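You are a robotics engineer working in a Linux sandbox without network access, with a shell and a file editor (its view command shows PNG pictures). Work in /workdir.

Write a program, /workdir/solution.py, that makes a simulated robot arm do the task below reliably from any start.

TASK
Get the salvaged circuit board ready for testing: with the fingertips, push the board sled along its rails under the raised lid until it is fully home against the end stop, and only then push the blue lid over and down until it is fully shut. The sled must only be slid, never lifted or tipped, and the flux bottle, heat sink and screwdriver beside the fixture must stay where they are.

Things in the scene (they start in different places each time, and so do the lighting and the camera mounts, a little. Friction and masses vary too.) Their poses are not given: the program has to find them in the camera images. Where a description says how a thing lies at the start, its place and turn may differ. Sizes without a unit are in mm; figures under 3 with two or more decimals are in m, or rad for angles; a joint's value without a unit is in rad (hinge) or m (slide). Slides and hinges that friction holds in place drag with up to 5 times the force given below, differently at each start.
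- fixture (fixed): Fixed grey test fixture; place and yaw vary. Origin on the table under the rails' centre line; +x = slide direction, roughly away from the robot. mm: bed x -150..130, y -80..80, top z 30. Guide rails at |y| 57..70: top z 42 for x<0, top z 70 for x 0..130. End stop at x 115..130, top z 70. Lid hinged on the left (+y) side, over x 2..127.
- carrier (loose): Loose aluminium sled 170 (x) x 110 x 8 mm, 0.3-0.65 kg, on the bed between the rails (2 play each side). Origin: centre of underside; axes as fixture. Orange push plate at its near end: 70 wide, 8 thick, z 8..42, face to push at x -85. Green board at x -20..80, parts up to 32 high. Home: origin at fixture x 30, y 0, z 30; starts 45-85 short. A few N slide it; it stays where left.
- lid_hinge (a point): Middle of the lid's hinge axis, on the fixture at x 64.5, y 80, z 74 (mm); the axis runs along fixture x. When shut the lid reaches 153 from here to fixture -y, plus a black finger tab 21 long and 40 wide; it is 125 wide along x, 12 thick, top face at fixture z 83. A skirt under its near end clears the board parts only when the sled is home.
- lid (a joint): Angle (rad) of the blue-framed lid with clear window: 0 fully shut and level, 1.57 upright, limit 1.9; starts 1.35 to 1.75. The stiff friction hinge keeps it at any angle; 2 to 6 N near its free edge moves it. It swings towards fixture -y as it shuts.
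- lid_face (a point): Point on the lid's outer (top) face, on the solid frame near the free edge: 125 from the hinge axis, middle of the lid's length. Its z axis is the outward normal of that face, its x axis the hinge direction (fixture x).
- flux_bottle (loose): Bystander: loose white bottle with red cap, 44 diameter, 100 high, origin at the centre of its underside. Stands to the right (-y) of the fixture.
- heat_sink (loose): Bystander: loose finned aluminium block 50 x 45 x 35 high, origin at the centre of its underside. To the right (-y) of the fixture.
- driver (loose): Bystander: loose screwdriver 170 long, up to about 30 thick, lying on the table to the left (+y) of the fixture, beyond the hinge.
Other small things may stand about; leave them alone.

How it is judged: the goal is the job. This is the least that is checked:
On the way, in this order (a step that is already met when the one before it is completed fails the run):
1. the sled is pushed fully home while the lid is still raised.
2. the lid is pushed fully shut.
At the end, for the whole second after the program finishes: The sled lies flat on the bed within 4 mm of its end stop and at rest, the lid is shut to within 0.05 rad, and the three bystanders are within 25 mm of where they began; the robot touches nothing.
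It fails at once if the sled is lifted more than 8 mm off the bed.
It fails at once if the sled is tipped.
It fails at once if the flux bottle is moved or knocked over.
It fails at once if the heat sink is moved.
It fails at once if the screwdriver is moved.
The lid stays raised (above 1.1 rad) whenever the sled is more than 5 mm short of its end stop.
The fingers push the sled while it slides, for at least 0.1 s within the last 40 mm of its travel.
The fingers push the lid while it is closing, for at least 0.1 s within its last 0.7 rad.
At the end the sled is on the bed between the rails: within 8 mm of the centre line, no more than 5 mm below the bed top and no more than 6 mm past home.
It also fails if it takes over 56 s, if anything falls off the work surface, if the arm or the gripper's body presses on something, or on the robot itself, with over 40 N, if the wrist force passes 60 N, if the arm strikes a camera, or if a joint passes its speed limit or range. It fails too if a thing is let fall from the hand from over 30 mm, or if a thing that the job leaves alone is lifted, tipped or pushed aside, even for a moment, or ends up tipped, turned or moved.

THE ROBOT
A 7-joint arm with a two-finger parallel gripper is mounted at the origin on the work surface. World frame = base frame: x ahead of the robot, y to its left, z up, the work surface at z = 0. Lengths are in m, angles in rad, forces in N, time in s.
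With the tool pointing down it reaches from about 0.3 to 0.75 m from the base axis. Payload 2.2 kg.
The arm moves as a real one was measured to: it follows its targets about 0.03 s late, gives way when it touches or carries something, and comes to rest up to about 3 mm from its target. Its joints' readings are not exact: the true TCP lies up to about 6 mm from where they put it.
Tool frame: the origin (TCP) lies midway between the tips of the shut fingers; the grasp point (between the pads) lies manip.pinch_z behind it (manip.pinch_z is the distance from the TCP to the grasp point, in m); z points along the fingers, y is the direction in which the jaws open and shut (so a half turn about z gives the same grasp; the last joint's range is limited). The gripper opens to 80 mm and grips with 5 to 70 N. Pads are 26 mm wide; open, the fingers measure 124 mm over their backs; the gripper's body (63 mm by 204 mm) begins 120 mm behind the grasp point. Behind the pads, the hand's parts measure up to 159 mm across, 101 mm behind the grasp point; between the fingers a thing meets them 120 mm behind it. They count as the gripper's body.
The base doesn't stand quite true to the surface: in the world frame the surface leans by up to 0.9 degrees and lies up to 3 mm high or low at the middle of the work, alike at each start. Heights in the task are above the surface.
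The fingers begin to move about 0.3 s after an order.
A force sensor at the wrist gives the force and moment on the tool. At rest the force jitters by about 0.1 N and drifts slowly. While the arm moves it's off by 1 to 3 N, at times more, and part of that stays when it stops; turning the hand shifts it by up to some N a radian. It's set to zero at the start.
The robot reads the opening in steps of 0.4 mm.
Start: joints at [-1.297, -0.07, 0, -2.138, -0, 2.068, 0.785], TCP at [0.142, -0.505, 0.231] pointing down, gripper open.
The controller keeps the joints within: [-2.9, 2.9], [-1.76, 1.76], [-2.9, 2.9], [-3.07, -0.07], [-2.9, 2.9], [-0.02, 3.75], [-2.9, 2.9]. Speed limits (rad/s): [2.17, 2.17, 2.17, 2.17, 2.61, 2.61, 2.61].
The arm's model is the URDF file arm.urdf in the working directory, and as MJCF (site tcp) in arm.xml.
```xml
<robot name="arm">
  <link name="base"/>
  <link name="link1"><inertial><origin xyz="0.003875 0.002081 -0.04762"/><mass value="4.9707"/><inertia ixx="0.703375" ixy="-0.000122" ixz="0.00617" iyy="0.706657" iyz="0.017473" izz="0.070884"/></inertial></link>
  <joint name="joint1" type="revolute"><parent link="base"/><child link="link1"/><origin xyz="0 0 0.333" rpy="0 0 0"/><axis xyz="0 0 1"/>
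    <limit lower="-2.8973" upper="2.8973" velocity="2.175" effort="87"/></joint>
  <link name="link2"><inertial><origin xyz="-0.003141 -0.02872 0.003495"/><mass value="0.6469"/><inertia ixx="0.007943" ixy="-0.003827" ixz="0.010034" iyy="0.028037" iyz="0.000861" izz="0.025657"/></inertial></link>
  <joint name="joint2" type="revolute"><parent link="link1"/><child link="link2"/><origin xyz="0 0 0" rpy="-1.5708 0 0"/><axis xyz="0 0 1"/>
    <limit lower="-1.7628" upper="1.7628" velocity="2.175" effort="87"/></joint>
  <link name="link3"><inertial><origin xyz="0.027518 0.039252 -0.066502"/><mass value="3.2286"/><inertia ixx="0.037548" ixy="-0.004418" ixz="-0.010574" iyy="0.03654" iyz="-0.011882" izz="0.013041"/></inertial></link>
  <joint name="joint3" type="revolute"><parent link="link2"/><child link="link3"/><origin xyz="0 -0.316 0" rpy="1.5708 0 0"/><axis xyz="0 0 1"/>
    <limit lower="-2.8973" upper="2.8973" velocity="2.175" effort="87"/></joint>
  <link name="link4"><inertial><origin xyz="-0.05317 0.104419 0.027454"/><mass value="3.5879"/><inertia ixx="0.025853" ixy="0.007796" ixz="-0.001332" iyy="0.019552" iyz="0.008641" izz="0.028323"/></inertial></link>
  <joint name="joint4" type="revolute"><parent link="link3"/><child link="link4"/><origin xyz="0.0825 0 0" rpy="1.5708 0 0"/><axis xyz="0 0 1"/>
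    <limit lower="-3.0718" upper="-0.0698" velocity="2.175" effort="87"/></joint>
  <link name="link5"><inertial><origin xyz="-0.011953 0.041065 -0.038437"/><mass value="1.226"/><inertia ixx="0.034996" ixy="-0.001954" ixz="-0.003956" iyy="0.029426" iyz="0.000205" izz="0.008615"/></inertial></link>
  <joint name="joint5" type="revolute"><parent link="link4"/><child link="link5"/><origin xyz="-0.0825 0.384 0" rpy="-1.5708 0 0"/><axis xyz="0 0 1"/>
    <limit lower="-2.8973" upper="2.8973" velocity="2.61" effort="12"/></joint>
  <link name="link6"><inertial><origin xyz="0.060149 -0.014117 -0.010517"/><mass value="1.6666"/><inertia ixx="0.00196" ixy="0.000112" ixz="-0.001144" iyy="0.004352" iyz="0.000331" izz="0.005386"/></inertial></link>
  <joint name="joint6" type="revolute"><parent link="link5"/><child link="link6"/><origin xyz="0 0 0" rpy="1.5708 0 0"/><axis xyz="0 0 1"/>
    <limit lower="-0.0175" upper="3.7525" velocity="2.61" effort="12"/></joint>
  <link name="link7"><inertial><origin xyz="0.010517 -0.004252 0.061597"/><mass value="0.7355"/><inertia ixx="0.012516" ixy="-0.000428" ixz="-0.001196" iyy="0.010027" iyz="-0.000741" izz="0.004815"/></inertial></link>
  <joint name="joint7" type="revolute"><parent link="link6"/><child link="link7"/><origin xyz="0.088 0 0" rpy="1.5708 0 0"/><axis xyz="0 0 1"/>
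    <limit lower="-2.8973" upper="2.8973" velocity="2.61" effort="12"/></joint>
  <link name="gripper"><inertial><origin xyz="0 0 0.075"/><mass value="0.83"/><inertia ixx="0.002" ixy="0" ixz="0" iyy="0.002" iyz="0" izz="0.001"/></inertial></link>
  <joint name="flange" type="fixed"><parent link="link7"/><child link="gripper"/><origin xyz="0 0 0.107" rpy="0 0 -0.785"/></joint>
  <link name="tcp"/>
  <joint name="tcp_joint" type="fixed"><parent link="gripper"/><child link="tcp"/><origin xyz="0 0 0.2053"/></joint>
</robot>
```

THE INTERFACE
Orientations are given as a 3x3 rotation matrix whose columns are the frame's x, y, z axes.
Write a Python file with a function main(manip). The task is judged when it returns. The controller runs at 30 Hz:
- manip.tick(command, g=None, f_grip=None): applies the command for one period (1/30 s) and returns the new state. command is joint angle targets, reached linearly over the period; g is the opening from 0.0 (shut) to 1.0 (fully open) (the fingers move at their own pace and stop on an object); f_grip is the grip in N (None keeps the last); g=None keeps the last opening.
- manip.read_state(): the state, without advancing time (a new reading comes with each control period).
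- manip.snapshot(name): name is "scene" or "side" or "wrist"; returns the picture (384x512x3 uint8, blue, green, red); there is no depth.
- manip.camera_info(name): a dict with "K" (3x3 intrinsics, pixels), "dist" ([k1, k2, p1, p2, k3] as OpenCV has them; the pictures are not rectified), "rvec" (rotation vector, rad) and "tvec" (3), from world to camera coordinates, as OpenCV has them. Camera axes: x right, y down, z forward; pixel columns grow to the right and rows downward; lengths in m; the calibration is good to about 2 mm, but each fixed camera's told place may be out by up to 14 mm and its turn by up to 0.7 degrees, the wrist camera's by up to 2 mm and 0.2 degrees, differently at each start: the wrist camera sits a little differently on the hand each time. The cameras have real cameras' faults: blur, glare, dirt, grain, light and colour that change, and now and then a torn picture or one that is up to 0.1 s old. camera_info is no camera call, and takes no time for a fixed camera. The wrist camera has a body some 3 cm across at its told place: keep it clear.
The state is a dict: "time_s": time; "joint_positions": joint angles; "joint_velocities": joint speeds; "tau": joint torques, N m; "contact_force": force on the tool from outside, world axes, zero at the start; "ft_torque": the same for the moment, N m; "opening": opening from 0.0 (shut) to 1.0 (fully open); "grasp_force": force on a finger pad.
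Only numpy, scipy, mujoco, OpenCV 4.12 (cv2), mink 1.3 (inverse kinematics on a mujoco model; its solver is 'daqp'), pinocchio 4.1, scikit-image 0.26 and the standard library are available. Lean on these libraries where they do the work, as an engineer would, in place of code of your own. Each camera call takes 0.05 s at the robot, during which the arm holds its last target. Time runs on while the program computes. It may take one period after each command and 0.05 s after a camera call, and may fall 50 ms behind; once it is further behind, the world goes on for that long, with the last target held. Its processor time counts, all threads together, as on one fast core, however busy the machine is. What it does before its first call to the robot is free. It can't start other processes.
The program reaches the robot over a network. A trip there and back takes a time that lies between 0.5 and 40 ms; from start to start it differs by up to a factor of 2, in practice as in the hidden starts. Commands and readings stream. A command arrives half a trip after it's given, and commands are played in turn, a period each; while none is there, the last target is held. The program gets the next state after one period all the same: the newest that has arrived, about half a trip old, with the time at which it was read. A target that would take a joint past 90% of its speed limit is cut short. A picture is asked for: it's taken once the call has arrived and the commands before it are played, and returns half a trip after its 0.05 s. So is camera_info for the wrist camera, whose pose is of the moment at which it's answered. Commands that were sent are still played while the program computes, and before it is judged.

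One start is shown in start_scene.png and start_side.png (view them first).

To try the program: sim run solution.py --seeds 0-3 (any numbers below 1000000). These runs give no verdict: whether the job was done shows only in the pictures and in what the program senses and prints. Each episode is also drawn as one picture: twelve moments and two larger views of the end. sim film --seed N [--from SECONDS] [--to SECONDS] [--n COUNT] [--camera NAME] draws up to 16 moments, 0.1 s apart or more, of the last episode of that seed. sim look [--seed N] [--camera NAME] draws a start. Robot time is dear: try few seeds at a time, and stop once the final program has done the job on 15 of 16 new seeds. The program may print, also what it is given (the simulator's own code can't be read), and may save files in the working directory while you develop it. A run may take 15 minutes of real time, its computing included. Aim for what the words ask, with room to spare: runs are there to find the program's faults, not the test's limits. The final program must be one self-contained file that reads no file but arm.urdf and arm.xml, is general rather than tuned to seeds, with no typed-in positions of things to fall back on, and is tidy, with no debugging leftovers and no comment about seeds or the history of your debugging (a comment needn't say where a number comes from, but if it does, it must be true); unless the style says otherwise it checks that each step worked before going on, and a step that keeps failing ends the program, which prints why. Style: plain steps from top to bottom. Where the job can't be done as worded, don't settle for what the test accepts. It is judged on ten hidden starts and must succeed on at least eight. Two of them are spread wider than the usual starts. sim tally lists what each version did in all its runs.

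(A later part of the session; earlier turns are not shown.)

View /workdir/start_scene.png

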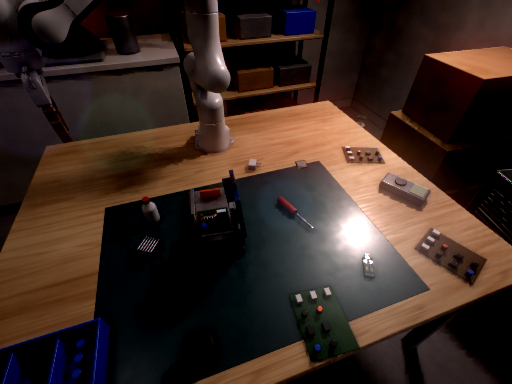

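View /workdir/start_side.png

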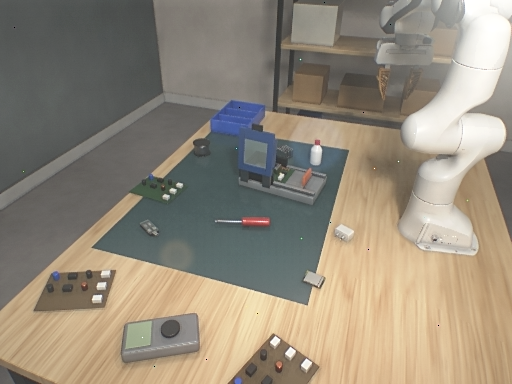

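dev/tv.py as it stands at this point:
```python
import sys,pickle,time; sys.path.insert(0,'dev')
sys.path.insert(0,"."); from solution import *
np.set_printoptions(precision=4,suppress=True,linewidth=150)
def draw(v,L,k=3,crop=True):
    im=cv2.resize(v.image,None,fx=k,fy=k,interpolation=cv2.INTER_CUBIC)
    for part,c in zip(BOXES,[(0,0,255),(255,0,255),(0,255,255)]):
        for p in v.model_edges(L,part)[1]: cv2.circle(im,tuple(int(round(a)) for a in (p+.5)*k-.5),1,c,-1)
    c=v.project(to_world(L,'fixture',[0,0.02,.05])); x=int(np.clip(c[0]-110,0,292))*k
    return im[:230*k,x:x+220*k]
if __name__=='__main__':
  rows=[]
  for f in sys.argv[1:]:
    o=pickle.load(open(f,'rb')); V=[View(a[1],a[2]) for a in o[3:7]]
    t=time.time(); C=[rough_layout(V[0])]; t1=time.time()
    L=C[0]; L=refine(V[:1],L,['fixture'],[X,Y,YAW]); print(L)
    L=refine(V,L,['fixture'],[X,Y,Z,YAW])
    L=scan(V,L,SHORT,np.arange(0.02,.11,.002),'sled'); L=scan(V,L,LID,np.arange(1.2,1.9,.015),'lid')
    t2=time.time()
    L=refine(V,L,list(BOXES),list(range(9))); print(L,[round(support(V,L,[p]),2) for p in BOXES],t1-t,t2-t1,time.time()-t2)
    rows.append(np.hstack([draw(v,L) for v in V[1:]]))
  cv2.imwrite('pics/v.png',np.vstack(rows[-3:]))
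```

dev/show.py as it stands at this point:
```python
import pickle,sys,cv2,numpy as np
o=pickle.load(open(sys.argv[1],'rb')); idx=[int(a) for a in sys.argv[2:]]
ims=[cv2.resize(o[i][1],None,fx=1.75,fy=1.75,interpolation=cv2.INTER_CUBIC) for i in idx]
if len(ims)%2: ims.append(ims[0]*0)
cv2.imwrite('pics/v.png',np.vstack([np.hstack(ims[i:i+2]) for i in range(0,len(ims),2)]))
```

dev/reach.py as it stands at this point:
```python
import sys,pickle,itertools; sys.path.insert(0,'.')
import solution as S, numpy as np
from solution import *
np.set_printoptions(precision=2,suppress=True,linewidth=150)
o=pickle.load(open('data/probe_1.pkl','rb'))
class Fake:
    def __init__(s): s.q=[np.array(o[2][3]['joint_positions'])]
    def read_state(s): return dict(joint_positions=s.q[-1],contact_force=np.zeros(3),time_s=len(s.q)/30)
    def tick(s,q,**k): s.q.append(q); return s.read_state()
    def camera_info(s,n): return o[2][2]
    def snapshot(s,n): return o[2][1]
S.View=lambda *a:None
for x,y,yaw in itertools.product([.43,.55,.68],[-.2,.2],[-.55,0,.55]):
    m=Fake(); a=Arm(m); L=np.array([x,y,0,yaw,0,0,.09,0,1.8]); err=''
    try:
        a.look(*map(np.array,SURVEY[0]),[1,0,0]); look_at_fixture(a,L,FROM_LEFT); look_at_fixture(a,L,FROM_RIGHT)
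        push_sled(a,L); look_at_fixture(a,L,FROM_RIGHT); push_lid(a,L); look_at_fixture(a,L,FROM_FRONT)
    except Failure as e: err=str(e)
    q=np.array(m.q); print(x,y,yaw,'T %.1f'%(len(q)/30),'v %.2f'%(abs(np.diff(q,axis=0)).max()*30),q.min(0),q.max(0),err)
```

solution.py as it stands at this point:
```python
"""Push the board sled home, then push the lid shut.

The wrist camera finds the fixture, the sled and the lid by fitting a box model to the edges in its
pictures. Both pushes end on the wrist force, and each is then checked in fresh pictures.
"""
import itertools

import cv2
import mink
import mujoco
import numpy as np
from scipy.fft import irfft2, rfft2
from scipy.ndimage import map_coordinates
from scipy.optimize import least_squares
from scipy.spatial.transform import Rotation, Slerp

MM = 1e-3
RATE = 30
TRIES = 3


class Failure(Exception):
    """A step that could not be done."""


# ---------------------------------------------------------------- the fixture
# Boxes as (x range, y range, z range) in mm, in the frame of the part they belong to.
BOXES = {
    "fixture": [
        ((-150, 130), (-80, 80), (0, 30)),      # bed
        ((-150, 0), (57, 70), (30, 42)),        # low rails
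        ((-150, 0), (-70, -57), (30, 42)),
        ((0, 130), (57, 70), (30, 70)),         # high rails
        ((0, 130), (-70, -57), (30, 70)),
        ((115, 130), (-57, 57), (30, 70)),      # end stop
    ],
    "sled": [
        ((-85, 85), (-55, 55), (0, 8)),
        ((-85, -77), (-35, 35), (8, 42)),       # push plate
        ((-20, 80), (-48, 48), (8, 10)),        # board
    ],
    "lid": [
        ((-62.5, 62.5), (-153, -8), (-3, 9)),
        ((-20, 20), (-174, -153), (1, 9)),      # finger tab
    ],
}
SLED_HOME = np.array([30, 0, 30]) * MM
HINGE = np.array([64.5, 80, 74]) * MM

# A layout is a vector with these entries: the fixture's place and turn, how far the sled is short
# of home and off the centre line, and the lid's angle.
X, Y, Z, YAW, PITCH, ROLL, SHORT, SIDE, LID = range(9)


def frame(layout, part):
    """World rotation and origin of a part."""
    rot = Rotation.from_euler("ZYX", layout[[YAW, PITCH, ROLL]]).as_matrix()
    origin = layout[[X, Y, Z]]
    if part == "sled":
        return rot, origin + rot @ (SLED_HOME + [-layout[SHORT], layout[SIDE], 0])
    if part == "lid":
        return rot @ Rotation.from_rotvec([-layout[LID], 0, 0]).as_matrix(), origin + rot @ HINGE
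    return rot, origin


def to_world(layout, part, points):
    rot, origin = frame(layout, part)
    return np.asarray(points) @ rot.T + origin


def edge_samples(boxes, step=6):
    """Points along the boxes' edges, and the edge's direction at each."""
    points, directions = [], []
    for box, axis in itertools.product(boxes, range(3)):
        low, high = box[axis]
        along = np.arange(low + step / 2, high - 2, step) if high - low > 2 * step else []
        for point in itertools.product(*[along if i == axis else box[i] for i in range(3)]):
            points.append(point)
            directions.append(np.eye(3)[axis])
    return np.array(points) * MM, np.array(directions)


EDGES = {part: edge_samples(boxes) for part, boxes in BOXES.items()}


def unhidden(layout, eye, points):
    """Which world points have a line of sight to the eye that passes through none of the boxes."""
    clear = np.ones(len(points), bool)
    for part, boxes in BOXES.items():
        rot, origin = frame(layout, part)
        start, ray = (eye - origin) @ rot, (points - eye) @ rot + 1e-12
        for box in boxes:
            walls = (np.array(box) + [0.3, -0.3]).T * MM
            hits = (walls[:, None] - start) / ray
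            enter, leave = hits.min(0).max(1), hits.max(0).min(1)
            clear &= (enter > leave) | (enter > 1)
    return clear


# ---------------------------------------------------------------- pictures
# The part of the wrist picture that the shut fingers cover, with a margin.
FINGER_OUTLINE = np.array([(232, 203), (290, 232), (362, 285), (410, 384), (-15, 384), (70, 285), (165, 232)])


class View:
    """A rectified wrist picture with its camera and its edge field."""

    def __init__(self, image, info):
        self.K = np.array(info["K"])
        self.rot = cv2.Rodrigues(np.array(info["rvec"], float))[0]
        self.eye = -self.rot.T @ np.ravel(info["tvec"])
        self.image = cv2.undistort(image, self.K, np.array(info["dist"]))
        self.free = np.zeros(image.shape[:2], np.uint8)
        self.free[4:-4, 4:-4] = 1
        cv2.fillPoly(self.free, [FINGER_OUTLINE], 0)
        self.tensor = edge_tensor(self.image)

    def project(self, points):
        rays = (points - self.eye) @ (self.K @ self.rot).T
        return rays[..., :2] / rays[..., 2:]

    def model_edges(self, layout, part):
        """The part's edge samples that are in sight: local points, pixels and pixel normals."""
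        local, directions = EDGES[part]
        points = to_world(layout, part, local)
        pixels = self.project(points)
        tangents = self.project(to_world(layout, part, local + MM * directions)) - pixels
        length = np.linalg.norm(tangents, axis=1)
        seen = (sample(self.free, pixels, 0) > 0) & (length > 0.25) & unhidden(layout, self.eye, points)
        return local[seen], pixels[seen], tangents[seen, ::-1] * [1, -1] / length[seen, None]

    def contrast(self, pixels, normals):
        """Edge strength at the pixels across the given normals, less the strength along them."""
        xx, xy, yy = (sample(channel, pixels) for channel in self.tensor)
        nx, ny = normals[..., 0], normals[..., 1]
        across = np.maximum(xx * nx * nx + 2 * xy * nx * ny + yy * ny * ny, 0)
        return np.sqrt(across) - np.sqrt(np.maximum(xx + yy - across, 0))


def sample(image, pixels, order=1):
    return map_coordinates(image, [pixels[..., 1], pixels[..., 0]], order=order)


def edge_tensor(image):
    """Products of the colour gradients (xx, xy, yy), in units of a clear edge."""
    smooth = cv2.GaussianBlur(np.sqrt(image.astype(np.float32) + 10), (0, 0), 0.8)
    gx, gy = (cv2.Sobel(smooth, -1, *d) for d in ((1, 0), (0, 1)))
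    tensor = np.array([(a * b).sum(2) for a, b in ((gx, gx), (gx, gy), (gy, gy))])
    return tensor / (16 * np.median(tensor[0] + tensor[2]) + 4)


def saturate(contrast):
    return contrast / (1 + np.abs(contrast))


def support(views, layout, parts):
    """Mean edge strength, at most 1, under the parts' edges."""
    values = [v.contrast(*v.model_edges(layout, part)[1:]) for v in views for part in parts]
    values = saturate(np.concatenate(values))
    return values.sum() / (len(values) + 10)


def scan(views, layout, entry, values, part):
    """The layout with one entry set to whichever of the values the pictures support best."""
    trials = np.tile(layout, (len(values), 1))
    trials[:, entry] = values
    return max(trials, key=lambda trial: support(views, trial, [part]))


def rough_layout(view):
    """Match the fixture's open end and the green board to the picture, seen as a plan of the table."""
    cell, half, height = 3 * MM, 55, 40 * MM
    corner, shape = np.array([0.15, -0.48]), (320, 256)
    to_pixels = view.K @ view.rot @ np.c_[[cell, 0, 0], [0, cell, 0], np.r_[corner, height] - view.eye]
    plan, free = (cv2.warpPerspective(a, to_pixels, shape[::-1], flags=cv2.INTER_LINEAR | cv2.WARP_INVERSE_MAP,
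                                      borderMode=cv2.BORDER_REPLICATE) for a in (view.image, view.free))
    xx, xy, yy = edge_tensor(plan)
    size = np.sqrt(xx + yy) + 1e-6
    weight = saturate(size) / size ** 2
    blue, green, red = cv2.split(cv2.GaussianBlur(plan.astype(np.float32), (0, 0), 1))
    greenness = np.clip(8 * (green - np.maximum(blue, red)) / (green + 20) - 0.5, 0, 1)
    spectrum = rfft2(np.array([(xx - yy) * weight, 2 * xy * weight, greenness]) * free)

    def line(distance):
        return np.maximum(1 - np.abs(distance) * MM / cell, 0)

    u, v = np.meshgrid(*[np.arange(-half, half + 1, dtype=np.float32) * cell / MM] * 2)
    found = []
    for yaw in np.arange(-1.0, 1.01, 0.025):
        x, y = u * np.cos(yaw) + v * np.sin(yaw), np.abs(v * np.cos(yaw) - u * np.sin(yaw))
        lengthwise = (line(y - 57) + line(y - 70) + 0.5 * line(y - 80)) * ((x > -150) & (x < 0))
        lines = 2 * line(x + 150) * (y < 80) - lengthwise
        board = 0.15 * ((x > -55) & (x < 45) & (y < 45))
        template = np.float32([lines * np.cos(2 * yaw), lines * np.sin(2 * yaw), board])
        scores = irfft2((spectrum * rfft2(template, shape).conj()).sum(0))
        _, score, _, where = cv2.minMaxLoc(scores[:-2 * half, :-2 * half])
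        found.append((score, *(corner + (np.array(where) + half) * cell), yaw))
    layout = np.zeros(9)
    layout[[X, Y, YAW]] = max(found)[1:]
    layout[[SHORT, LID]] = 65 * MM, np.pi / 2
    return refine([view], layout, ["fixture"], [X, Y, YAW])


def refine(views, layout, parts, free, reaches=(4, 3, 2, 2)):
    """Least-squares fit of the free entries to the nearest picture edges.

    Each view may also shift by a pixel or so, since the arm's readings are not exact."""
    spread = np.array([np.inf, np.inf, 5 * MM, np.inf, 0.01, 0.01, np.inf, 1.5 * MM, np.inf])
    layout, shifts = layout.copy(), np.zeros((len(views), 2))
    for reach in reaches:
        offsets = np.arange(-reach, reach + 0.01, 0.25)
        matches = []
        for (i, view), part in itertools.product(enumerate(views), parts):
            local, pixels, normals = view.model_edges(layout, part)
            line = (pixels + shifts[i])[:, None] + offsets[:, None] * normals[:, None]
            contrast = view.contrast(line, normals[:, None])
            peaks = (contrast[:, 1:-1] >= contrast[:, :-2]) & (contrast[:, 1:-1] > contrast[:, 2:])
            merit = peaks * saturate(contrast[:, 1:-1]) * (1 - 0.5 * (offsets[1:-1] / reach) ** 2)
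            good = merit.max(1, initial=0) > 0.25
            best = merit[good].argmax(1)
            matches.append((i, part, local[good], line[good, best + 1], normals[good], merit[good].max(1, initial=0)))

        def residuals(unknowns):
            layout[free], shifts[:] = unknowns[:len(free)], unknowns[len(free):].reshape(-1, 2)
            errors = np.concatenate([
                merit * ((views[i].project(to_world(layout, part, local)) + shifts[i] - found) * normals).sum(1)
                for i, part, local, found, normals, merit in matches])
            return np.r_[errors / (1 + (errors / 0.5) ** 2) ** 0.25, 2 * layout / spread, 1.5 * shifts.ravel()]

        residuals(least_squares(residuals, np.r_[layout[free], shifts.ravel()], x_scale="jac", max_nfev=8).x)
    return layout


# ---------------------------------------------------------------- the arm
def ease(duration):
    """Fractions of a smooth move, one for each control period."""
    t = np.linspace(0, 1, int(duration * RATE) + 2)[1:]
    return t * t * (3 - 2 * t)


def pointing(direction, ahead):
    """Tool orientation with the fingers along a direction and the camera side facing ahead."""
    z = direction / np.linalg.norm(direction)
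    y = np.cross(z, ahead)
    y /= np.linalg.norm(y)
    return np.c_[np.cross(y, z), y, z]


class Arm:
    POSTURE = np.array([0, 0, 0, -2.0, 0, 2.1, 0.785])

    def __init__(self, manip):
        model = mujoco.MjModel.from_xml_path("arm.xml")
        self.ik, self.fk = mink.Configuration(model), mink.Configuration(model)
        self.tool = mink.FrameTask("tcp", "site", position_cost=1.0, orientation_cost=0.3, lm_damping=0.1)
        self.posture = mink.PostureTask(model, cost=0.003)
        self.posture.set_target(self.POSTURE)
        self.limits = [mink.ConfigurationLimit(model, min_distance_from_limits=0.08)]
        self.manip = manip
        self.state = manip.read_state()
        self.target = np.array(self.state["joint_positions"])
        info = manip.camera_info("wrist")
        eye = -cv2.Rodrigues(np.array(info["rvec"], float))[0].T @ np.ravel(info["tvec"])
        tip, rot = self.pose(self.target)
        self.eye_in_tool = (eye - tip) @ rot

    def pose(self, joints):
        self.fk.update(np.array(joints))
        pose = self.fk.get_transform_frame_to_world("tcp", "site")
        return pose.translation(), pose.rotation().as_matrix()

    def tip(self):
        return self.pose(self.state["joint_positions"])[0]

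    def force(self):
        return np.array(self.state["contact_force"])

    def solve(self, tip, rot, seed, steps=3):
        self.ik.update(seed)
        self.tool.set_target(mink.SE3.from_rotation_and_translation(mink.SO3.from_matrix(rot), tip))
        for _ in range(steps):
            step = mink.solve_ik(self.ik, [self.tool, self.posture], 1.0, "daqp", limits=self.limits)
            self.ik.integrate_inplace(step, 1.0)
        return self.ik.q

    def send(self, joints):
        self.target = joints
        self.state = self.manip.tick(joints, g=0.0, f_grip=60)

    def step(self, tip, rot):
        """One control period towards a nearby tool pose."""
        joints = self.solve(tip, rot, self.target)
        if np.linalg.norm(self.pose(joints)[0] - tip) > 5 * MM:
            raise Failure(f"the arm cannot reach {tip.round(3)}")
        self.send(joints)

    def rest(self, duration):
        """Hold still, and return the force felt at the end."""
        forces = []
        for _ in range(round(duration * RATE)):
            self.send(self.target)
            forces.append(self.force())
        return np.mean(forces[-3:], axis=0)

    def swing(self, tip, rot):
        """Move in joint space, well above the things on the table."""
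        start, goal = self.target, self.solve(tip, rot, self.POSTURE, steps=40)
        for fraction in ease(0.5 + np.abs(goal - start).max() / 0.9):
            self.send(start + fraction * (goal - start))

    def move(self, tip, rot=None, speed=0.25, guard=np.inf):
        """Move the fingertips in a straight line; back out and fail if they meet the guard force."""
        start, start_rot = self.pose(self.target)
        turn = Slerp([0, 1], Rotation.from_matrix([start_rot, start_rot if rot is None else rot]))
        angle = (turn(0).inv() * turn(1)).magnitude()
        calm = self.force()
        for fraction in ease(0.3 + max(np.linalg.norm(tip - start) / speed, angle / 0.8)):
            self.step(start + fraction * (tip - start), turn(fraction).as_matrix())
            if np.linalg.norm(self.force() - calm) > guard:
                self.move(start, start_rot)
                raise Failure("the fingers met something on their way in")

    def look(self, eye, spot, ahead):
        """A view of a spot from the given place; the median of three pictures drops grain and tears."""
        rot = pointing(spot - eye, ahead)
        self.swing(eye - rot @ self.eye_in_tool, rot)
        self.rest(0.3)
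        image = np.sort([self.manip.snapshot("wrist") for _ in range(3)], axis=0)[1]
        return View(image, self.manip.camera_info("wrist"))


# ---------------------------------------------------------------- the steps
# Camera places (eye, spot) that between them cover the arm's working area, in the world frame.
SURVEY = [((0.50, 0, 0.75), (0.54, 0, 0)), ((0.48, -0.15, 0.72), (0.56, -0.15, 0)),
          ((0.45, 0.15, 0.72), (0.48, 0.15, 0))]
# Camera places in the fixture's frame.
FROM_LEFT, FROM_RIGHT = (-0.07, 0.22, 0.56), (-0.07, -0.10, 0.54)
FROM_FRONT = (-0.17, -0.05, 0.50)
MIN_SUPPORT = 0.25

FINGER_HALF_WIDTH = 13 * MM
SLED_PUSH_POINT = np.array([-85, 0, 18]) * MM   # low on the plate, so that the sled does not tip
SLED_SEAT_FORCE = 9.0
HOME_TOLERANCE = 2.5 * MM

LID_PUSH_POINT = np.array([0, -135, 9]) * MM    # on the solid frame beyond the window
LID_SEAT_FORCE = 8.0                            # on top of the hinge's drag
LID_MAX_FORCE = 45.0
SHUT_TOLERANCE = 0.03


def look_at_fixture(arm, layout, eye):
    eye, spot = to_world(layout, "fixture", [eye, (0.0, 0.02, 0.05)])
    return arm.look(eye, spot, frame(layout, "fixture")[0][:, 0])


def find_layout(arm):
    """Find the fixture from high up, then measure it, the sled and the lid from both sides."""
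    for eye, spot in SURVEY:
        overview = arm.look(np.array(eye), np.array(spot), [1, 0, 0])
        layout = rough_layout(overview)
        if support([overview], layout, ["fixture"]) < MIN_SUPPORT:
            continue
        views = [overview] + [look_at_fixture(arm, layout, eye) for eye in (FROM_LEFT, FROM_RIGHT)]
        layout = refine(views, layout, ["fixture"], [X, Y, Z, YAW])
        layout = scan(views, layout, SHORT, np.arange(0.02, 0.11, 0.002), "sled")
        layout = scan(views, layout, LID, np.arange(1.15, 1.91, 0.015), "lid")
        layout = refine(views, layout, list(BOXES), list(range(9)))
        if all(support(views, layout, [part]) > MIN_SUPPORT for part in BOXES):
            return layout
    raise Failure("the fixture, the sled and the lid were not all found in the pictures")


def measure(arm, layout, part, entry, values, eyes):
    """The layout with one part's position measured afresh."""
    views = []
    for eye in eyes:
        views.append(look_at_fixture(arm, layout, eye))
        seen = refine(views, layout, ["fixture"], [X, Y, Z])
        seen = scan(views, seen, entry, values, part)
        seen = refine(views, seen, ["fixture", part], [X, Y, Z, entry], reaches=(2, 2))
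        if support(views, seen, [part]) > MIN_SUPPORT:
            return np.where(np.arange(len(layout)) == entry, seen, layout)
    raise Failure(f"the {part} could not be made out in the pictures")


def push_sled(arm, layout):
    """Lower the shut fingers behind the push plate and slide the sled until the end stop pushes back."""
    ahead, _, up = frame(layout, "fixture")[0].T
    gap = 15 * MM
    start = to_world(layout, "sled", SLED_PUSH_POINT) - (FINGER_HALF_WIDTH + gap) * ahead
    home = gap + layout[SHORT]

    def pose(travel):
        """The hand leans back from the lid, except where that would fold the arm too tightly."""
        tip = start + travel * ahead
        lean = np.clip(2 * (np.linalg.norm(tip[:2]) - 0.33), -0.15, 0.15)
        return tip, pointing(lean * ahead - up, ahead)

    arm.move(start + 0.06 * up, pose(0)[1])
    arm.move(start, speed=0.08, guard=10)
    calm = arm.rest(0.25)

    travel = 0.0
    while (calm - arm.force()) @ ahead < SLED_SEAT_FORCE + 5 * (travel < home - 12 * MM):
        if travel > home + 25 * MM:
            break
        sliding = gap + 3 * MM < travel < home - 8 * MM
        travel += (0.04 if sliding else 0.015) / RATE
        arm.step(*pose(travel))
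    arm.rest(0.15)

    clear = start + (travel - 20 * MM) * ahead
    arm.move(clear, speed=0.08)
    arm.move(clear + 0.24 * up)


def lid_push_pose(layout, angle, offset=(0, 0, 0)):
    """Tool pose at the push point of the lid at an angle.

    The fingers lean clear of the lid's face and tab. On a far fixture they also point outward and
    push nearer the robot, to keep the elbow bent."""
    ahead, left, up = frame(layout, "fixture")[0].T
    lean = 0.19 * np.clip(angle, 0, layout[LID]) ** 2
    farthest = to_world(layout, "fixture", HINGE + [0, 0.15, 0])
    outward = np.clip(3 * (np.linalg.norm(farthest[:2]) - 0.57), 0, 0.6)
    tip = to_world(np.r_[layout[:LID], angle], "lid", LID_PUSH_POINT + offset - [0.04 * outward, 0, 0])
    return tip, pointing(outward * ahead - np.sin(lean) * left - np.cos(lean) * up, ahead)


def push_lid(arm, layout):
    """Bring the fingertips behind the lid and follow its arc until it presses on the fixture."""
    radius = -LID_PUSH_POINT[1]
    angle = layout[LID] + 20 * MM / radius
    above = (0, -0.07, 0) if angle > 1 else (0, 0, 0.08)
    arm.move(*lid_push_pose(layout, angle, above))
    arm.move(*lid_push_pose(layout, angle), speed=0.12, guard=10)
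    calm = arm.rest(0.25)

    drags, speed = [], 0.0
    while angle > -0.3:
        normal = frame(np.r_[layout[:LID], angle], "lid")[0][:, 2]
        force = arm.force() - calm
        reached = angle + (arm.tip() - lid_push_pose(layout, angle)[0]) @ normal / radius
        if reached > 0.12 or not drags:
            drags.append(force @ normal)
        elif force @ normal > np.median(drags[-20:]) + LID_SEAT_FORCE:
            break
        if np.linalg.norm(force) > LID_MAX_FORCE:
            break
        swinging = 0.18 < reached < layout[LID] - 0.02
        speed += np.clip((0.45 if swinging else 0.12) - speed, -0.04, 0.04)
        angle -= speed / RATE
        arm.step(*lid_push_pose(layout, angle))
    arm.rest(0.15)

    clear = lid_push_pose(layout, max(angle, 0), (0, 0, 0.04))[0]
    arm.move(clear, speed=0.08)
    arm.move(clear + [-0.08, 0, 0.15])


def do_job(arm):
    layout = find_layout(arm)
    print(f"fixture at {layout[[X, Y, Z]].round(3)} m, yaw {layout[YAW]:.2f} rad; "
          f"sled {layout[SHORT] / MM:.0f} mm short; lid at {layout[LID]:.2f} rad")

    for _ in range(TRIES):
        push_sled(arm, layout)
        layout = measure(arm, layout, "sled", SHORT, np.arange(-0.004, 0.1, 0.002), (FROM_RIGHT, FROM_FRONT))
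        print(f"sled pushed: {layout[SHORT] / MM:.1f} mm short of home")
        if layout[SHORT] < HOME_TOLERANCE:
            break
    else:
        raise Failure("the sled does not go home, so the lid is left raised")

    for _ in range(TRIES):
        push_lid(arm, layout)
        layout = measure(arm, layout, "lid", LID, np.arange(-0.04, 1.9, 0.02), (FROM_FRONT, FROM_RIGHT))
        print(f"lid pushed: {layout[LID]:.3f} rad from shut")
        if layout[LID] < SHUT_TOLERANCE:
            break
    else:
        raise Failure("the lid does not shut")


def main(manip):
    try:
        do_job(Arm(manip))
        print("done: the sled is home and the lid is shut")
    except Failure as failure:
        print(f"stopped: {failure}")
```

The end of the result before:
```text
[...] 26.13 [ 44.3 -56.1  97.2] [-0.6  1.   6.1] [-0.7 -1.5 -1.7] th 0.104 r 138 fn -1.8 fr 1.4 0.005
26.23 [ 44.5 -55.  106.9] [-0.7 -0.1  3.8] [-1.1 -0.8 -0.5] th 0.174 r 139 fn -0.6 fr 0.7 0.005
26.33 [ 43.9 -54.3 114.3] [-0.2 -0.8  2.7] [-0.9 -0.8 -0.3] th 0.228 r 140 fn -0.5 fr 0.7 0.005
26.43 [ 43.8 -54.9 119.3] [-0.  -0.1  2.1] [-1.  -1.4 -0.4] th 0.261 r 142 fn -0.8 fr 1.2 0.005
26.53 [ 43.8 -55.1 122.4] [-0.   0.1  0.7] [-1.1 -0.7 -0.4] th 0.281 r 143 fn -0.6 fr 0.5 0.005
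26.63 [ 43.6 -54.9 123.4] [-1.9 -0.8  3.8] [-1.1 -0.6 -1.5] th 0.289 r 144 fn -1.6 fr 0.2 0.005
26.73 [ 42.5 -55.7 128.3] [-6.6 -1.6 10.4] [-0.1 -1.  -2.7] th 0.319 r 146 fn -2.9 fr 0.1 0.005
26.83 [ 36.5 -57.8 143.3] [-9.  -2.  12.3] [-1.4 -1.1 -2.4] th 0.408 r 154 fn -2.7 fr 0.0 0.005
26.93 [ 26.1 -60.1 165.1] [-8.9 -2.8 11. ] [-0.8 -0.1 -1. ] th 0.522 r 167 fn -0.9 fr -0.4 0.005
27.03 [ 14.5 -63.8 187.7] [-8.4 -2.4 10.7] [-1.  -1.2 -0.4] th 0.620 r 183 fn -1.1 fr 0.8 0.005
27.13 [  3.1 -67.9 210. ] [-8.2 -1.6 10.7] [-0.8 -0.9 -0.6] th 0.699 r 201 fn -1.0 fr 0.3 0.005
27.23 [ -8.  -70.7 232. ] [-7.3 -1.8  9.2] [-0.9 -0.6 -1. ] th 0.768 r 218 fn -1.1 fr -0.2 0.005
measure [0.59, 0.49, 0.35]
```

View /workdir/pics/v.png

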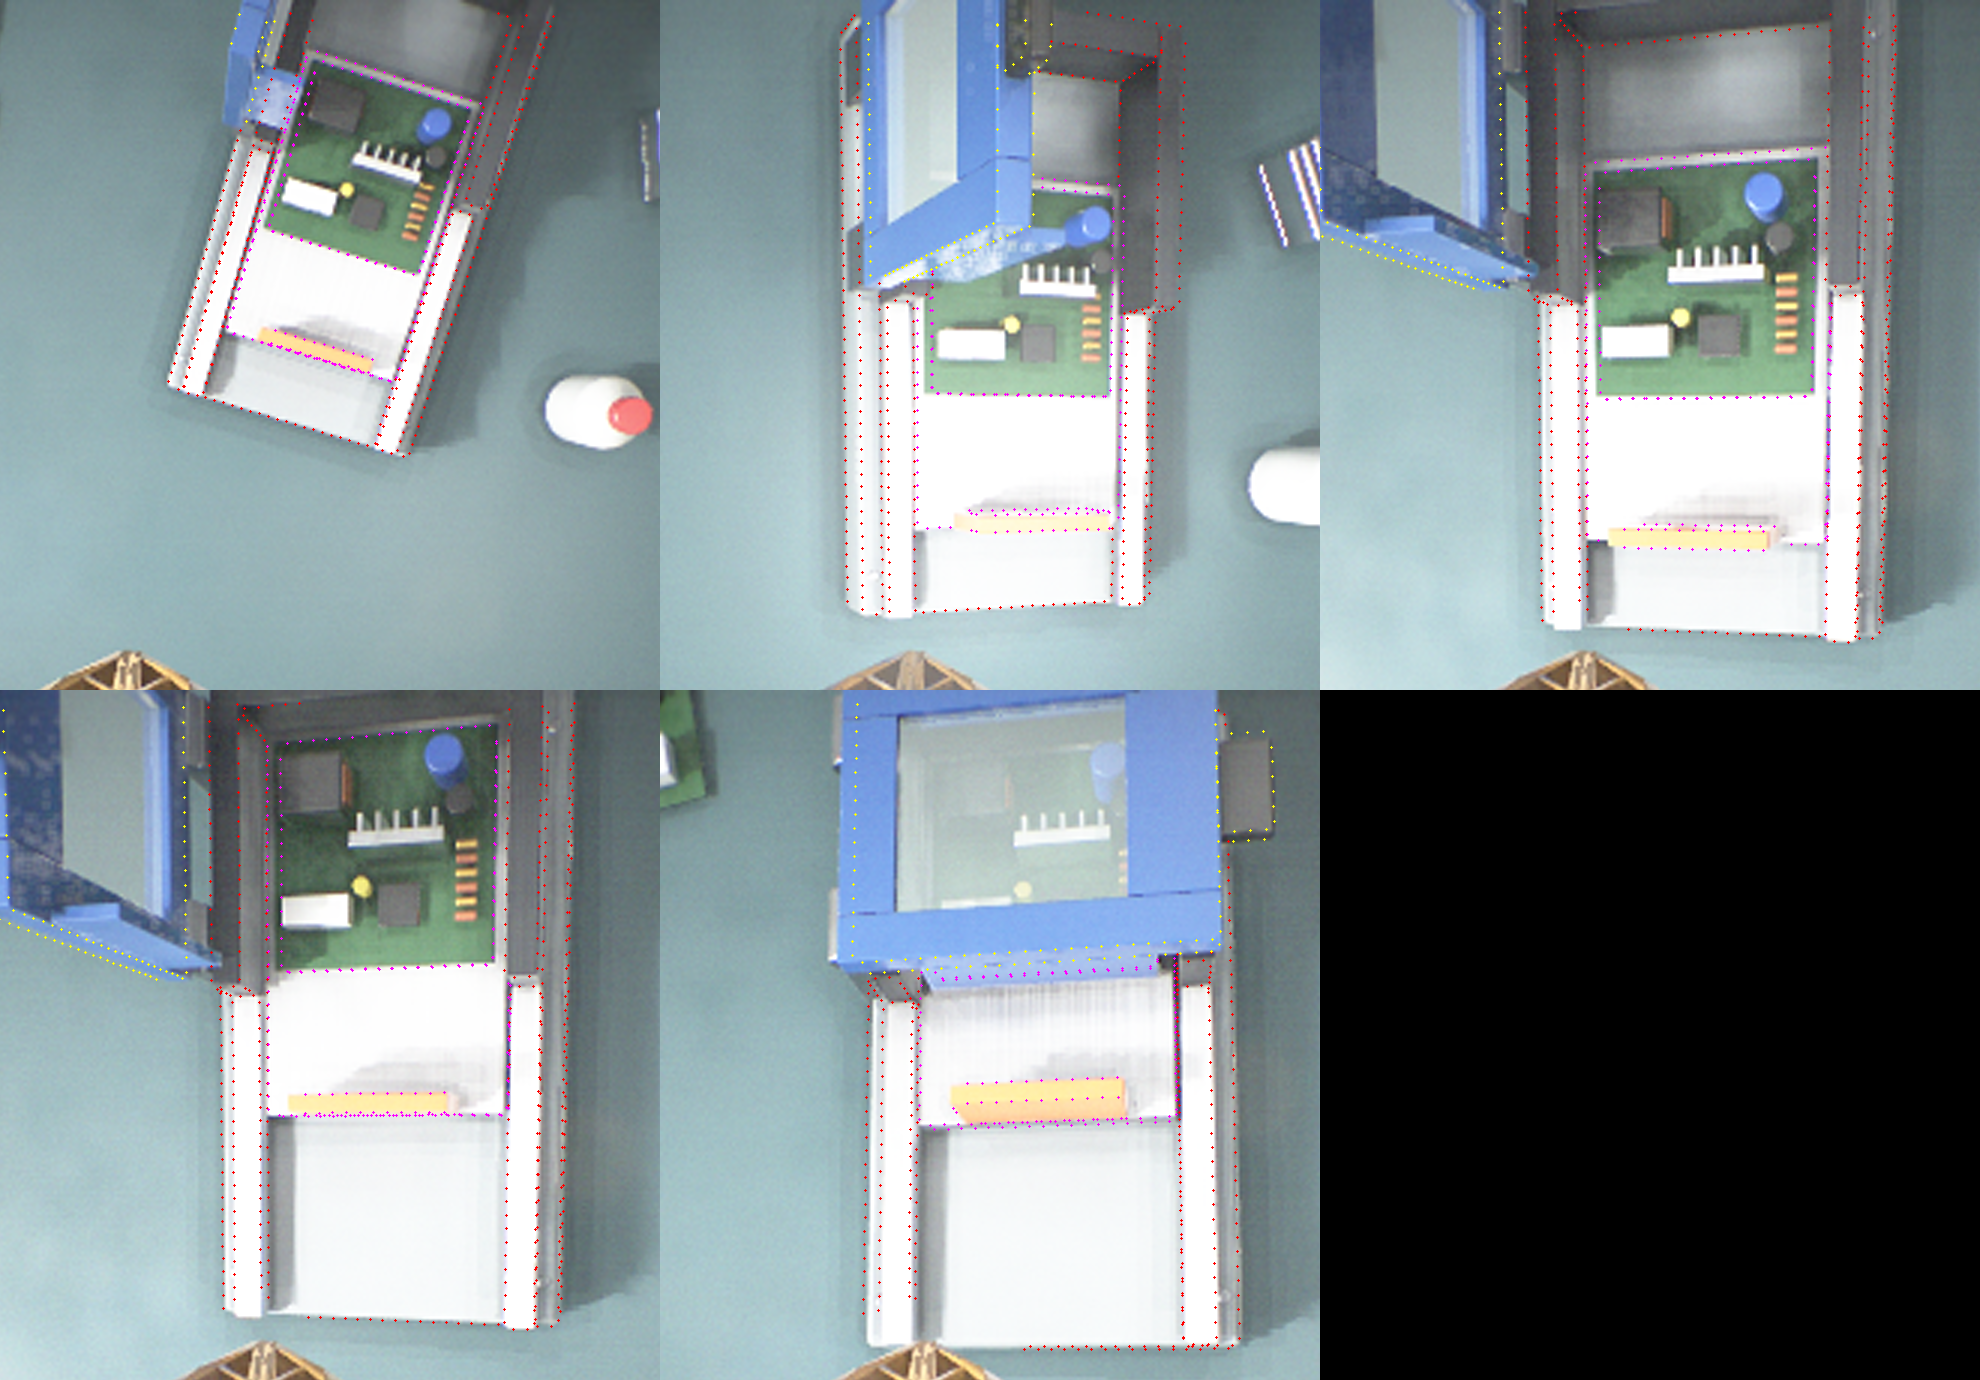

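```bash
cd /workdir; cat > dev/rect.py <<'E'
import sys,pickle; sys.path.insert(0,'.')
from solution import *
G=pickle.load(open('data/run_00.pkl','rb')); L=G['marks'][0][4]; L2=G['marks'][-1][4]
def rect(v,L,f,ur,vr,k=4):
    u,w=np.meshgrid(np.arange(*ur,1/k),np.arange(*vr,1/k)); P=np.stack(f(u,w),-1)*MM
    px=v.project(to_world(L,'lid',P)).astype(np.float32); im=cv2.remap(v.image,px,None,cv2.INTER_CUBIC)
    for a in range(ur[0],ur[1],10):
        x=(a-ur[0])*k; cv2.line(im,(x,0),(x,im.shape[0] if a%20==0 else 10),(0,0,0),1); a%20 or cv2.putText(im,str(a),(x,20),0,.4,(0,0,255))
    for a in range(vr[0],vr[1],20):
        y=(a-vr[0])*k; cv2.line(im,(0,y),(im.shape[1],y),(0,0,0),1); cv2.putText(im,str(a),(0,y+12),0,.4,(0,0,255))
    return im
V=[View(*v) for v in G['views']]
o=pickle.load(open('data/probe_4.pkl','rb')); W=View(o[4][1],o[4][2]); LW=np.array([0.4595,0.1487,0.0034,-0.1875,-0.0088,0.0016,0.0716,-0.0012,1.7146])
o=pickle.load(open('data/probe_3.pkl','rb')); U=View(o[6][1],o[6][2]); LU=np.array([ 0.5983,-0.1038,0.0057,-0.0735,-0.0065,-0.0046,0.0452,-0.0007,1.6275])
top=lambda z:(lambda u,w:(w,u,0*u+z)); end=lambda u,w:(0*u-62.5,u,w)
cv2.imwrite('pics/v.png',np.vstack([np.hstack([rect(V[4],L2,top(9),(-180,20),(-80,80)),rect(W,LW,top(-3),(-180,20),(-80,80))]),np.hstack([rect(V[4],L2,end,(-180,20),(-60,20)),rect(V[1],L,end,(-180,20),(-60,20))])]))
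E
python dev/rect.py
```

View /workdir/pics/v.png

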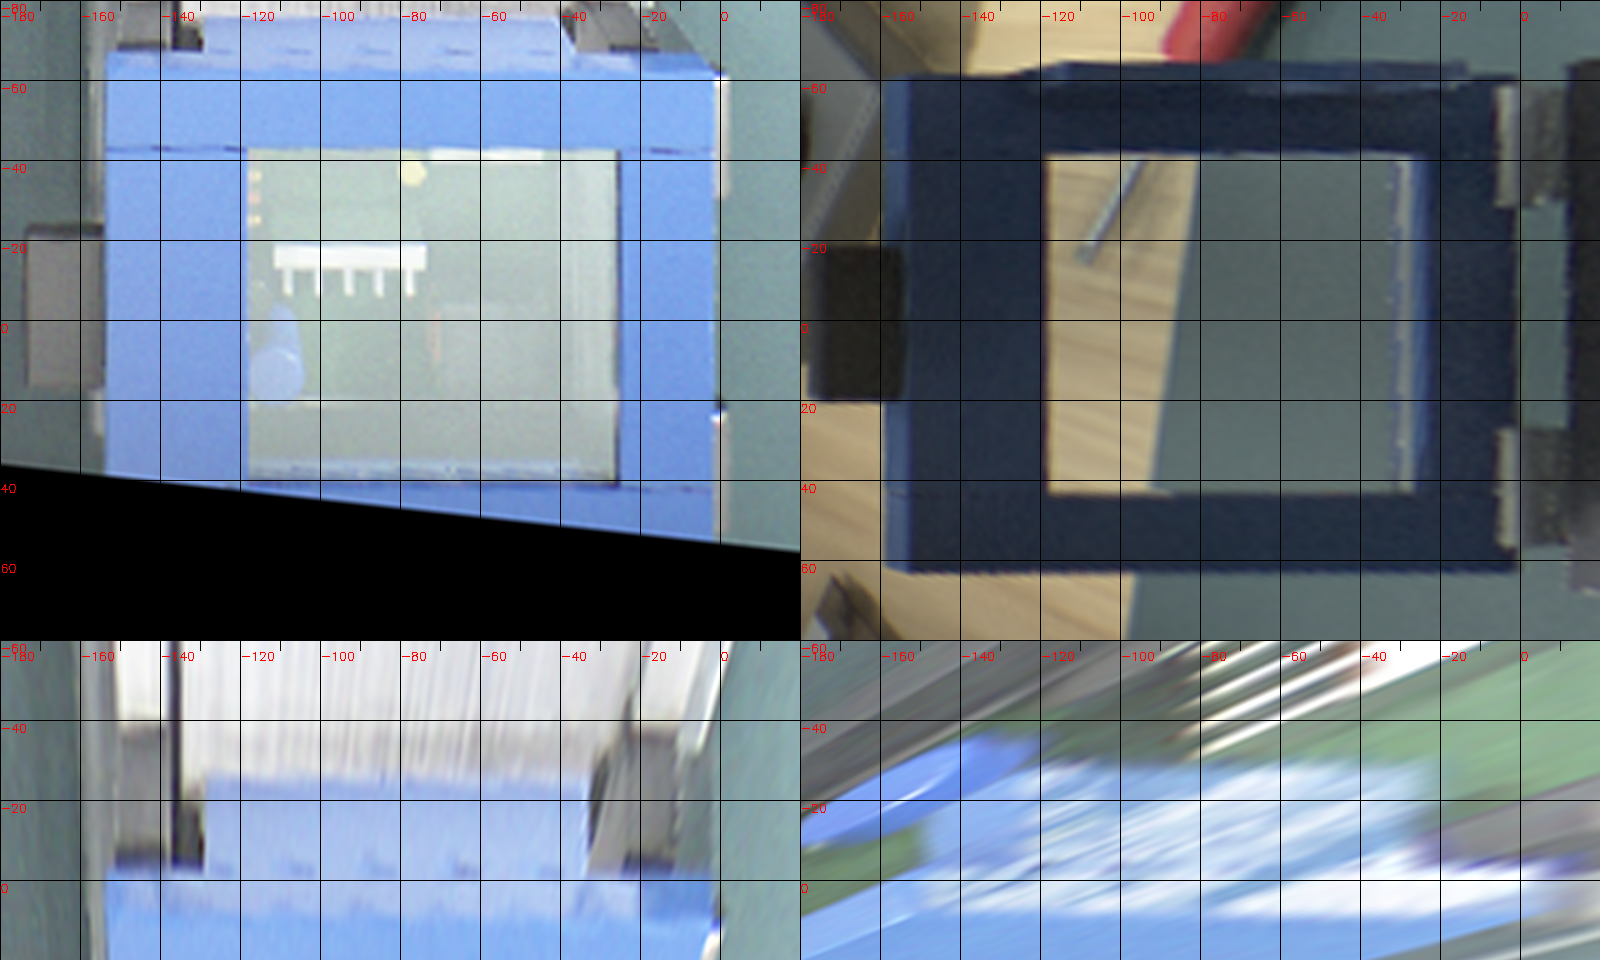

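```bash
cd /workdir; python - <<'E'
v=open('solution.py').read()
def rep(a,b):
    global v
    assert v.count(a)==1,a
    v=v.replace(a,b)
rep('''        ((-62.5, 62.5), (-153, -8), (-3, 9)),
        ((-20, 20), (-174, -153), (1, 9)),      # finger tab
''','''        ((-62.5, -42.5), (-153, -1), (-3, 9)),  # frame round the window
        ((42.5, 62.5), (-153, -1), (-3, 9)),
        ((-42.5, 42.5), (-153, -118), (-3, 9)),
        ((-42.5, 42.5), (-25, -1), (-3, 9)),
        ((-62.5, -58), (-129, -32), (-28, -3)),  # skirt
        ((-20, 20), (-174, -153), (0, 6)),      # finger tab
''')
rep("(0.0, 0.02, 0.05)","(0.01, 0.02, 0.05)")
rep('''        """Move the fingertips in a straight line; back out and fail if they meet the guard force."""''',
'''        """Move the fingertips in a straight line. If they meet the guard force, go back and return False."""''')
rep('''                raise Failure("the fingers met something on their way in")
''','''                print("the fingers met something on their way in")
                return False
        return True
''')
rep("FINGER_HALF_WIDTH = 13 * MM","FINGER_HALF_WIDTH = 10 * MM")
a=v.index("def push_sled"); b=v.index("def do_job")
v=v[:a]+'''def push_sled(arm, layout, seat_force):
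    """Lower the shut fingers behind the push plate and slide the sled until the end stop pushes back."""
    ahead, _, up = frame(layout, "fixture")[0].T
    gap = 15 * MM
    start = to_world(layout, "sled", SLED_PUSH_POINT) - (FINGER_HALF_WIDTH + gap) * ahead
    home = gap + layout[SHORT]

    def pose(travel):
        """The hand leans back from the lid, except where that would fold the arm too tightly."""
        tip = start + travel * ahead
        lean = np.clip(2 * (np.linalg.norm(tip[:2]) - 0.33), -0.15, 0.15)
        return tip, pointing(lean * ahead - up, ahead)

    arm.move(start + 0.06 * up, pose(0)[1])
    if arm.move(start, speed=0.08, guard=GUARD_FORCE):
        calm = arm.rest(0.25)
        travel = 0.0
        while (calm - arm.force()) @ ahead < seat_force and travel < home + 25 * MM:
            sliding = gap + 3 * MM < travel < home - 6 * MM
            travel += (0.04 if sliding else 0.015) / RATE
            arm.step(*pose(travel))
        arm.rest(0.15)
        arm.move(arm.tip() - gap * ahead, speed=0.08)
    arm.move(arm.tip() + 0.24 * up)


def lid_push_pose(layout, angle, offset=(0, 0, 0)):
    """Tool pose at the push point of the lid at an angle.

    The fingers lean clear of the lid's face and tab. On a far fixture they lean less, point outward
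    and push nearer the robot, beside the tab, which keeps the elbow bent."""
    ahead, left, up = frame(layout, "fixture")[0].T
    farthest = to_world(layout, "fixture", HINGE + [0, 0.15, 0])
    distance = np.linalg.norm(farthest[:2])
    outward = np.clip(3 * (distance - 0.57), 0, 0.6)
    lean = 0.19 * np.clip(angle, 0, layout[LID]) ** 2 * (1 - 0.7 * outward * max(left @ farthest / distance, 0))
    tip = to_world(np.r_[layout[:LID], angle], "lid", LID_PUSH_POINT + offset - [0.04 * outward, 0, 0])
    return tip, pointing(outward * ahead - np.sin(lean) * left - np.cos(lean) * up, ahead)


def lid_angle_at(layout, tip):
    """The angle at which the lid's outer face passes through a point."""
    rot, origin = frame(layout, "fixture")
    _, y, z = (tip - origin) @ rot - HINGE
    return np.arctan2(z, -y) - np.arcsin(LID_PUSH_POINT[2] / np.hypot(y, z))


def push_lid(arm, layout, drag):
    """Bring the fingertips behind the lid and follow its arc until it presses on the fixture.

    The lid counts as seated when the force rises clearly above the hinge's drag, which is felt on
    the way down and is at least the given one. Returns the force that ended the push."""
    angle = layout[LID] + 0.15
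    above = (0, -0.07, 0) if angle > 1 else (0, 0, 0.08)
    arm.move(*lid_push_pose(layout, angle, above))
    if not arm.move(*lid_push_pose(layout, angle), speed=0.12, guard=GUARD_FORCE):
        return drag
    calm = arm.rest(0.25)

    drags, speed, push = [0.0], 0.0, 0.0
    while angle > -0.35:
        reached = lid_angle_at(layout, arm.tip())
        force = arm.force() - calm
        push = force @ frame(np.r_[layout[:LID], reached], "lid")[0][:, 2]
        if reached > NEARLY_SHUT:
            drags.append(push)
        elif push > max(drag, np.median(drags[-20:])) + LID_SEAT_FORCE:
            break
        if np.linalg.norm(force) > LID_MAX_FORCE:
            break
        swinging = NEARLY_SHUT + 0.05 < reached < layout[LID] + 0.02
        speed += np.clip((0.45 if swinging else 0.13) - speed, -0.04, 0.04)
        angle -= speed / RATE
        arm.step(*lid_push_pose(layout, angle))
    arm.rest(0.15)

    reached = lid_angle_at(layout, arm.tip())
    arm.move(*lid_push_pose(layout, reached, (0, 0, 0.03)), speed=0.08)
    arm.move(arm.tip() + [-0.05, 0, 0.15])
    return push


'''+v[b:]
rep('''    for _ in range(TRIES):
        push_sled(arm, layout)
''','''    for seat_force in SLED_SEAT_FORCES:
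        push_sled(arm, layout, seat_force)
''')
rep('''    for _ in range(TRIES):
        push_lid(arm, layout)
''','''    force = 0.0
    for _ in range(LID_TRIES):
        force = push_lid(arm, layout, force)
''')
rep('print(f"lid pushed: {','print(f"lid pushed with {force:.0f} N: {')
rep("TRIES = 3\n","")
rep("SLED_SEAT_FORCE = 9.0\n","SLED_SEAT_FORCES = (9.0, 13.0, 17.0)            # one for each try\n")
rep("LID_MAX_FORCE = 45.0\nSHUT_TOLERANCE = 0.03\n","LID_MAX_FORCE = 48.0\nLID_TRIES = 3\nNEARLY_SHUT = 0.15\nSHUT_TOLERANCE = 0.035\n")
rep("MIN_SUPPORT = 0.25\n\n","MIN_SUPPORT = 0.2\n\nGUARD_FORCE = 10.0\n")
open('solution.py','w').write(v)
E
sed -i 's/push_sled(a,L)/push_sled(a,L,9)/; s/push_lid(a,L)/push_lid(a,L,0)/' dev/reach.py; python dev/reach.py;  OMP_NUM_THREADS=1 python dev/tv.py data/probe_[0-4].pkl
cat solution.py dev/hook.py > dev/dbg.py; for s in 1 5 12; do sim run dev/dbg.py --seeds $s; done
```

```text
0.43 -0.2 -0.55 T 31.4 v 1.23 [-1.3  -1.29 -0.29 -2.97 -0.55  1.28  0.72] [ 0.2   0.28  0.26 -1.47  0.11  2.85  1.57] 
0.43 -0.2 0 T 31.9 v 1.25 [-1.3  -1.01 -0.5  -2.94 -0.68  1.28  0.14] [ 0.08  0.31  0.17 -1.47  0.17  2.82  1.34] 
0.43 -0.2 0.55 T 32.3 v 1.31 [-1.3  -1.35 -0.8  -2.82 -0.72  1.28 -0.8 ] [ 0.04  0.3   0.24 -1.47  0.31  2.68  0.9 ] 
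0.43 0.2 -0.55 T 32.5 v 2.69 [-1.3  -0.9  -0.06 -2.8  -1.01  1.14  0.78] [ 0.84  0.56  0.7  -1.    0.31  2.79  2.61] 
0.43 0.2 0 T 31.7 v 1.51 [-1.3  -1.24  0.   -2.94 -0.61  1.28  0.78] [ 0.76  0.36  0.56 -1.47  0.28  2.95  1.82] 
0.43 0.2 0.55 T 31.7 v 1.35 [-1.3  -1.18 -0.12 -2.97 -0.64  1.28  0.34] [ 0.7   0.29  0.55 -1.47  0.22  2.85  1.5 ] 
0.55 -0.2 -0.55 T 30.9 v 1.14 [-1.3  -0.81 -0.3  -2.8  -0.75  1.28  0.78] [ 0.26  0.35  0.08 -1.47  0.12  3.17  1.7 ] 
0.55 -0.2 0 T 31.5 v 1.33 [-1.3  -0.66 -0.45 -2.76 -0.75  1.28  0.14] [ 0.17  0.49  0.17 -1.47  0.21  2.81  1.32] 
0.55 -0.2 0.55 T 32.0 v 1.48 [-1.3  -0.91 -0.55 -2.58 -0.85  1.28 -0.7 ] [ 0.01  0.58  0.19 -1.47  0.33  2.61  0.98] 
0.55 0.2 -0.55 T 33.3 v 1.58 [-1.3  -0.55 -0.37 -2.55 -1.21  0.92  0.78] [ 0.82  0.99  0.65 -0.17  0.2   2.73  2.77] 
0.55 0.2 0 T 31.2 v 10.61 [-1.3  -0.8  -0.66 -2.76 -0.83  1.28  0.78] [ 0.92  0.38  0.36 -1.46  0.26  3.26  1.85] 
0.55 0.2 0.55 T 31.1 v 1.45 [-1.3  -0.7  -0.15 -2.8  -0.82  1.28  0.25] [ 0.59  0.44  0.49 -1.47  0.28  2.83  1.47] 
0.68 -0.2 -0.55 T 31.2 v 1.08 [-1.3  -0.37 -0.38 -2.4  -0.6   1.28  0.78] [ 0.33  0.69  0.02 -0.94  0.21  3.14  1.57] 
0.68 -0.2 0 T 30.8 v 1.66 [-1.3  -0.27 -0.36 -2.38 -1.02  1.28  0.06] [ 0.21  0.66  0.28 -1.47  0.4   2.95  1.48] 
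0.68 -0.2 0.55 T 32.4 v 1.81 [-1.3  -0.47 -0.21 -2.29 -0.89  1.28 -0.55] [ 0.08  0.9   0.11 -0.8   0.45  2.56  0.93] 
0.68 0.2 -0.55 T 19.4 v 5.69 [-1.3  -0.24 -0.24 -2.14 -0.65  1.12  0.78] [ 0.65  1.03  0.34 -0.17  0.06  2.51  2.04] the arm cannot reach [0.74 0.29 0.28]
0.68 0.2 0 T 31.4 v 1.29 [-1.3  -0.37 -0.29 -2.4  -0.72  1.28  0.78] [ 0.79  0.7   0.2  -0.86  0.24  3.14  1.65] 
0.68 0.2 0.55 T 30.7 v 1.78 [-1.3  -0.26 -0.08 -2.39 -1.11  1.28  0.15] [ 0.53  0.67  0.38 -1.47  0.36  2.98  1.54] 
[ 0.6098 -0.0998  0.     -0.2904  0.      0.      0.065   0.      1.5708]
[ 0.6096 -0.0997  0.0055 -0.2878 -0.0067 -0.0028  0.0522 -0.0001  1.5674] [np.float64(0.68), np.float64(0.69), np.float64(0.42)] 0.24789023399353027 2.183828115463257 1.0027329921722412
[ 0.5985 -0.0307  0.     -0.247   0.      0.      0.065   0.      1.5708]
[ 0.5984 -0.0322  0.0036 -0.2477 -0.0104 -0.0029  0.061   0.0002  1.7057] [np.float64(0.62), np.float64(0.65), np.float64(0.35)] 0.2927124500274658 1.4478890895843506 0.6180410385131836
[ 0.6432 -0.1006  0.     -0.1305  0.      0.      0.065   0.      1.5708]
[ 0.6426 -0.1012  0.005  -0.1289 -0.0066 -0.0041  0.0828 -0.0006  1.3744] [np.float64(0.61), np.float64(0.66), np.float64(0.34)] 0.26584649085998535 1.5212278366088867 0.8718626499176025
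[ 0.5984 -0.1027  0.     -0.0725  0.      0.      0.065   0.      1.5708]
[ 0.5983 -0.1038  0.0057 -0.073  -0.0079 -0.0041  0.0451 -0.0007  1.6313] [np.float64(0.5), np.float64(0.52), np.float64(0.28)] 0.22431063652038574 1.196622610092163 0.5382933616638184
[ 0.4597  0.1502  0.     -0.189   0.      0.      0.065   0.      1.5708]
[ 0.4595  0.1486  0.0035 -0.1875 -0.0086  0.0015  0.0716 -0.0012  1.7154] [np.float64(0.53), np.float64(0.62), np.float64(0.48)] 0.21139812469482422 1.199197769165039 0.8372125625610352
seed 1: ran (31.92 s, 2.51 s of it while the program computed)
  peaks (forces smoothed over 0.04 s; joint_speed as a share of its limit): {'wrist_N': 13.09, 'joint_speed': 0.46}
  printed:
    fixture at [ 0.522 -0.036  0.004] m, yaw 0.27 rad; sled 73 mm short; lid at 1.58 rad
    sled pushed: 0.8 mm short of home
    lid pushed with 12 N: 0.021 rad from shut
    done: the sled is home and the lid is shut
    data/run_01.pkl
seed 1 drawn, picture: /workdir/pics/film_7_1.png
1 run
seed 5: ran (30.27 s, 2.04 s of it while the program computed)
  peaks (forces smoothed over 0.04 s; joint_speed as a share of its limit): {'wrist_N': 15.12, 'joint_speed': 0.5}
  printed:
    fixture at [ 0.643 -0.101  0.006] m, yaw -0.13 rad; sled 83 mm short; lid at 1.37 rad
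    sled pushed: 0.6 mm short of home
    lid pushed with 13 N: 0.025 rad from shut
    done: the sled is home and the lid is shut
    data/run_02.pkl
seed 5 drawn, picture: /workdir/pics/film_8_5.png
1 run
seed 12: ran (32.07 s, 1.88 s of it while the program computed)
  peaks (forces smoothed over 0.04 s; joint_speed as a share of its limit): {'wrist_N': 19.39, 'joint_speed': 0.67}
  printed:
    fixture at [0.458 0.149 0.004] m, yaw -0.19 rad; sled 71 mm short; lid at 1.71 rad
    sled pushed: 0.9 mm short of home
    lid pushed with 15 N: 0.025 rad from shut
    done: the sled is home and the lid is shut
    data/run_03.pkl
seed 12 drawn, picture: /workdir/pics/film_9_12.png
1 run
```

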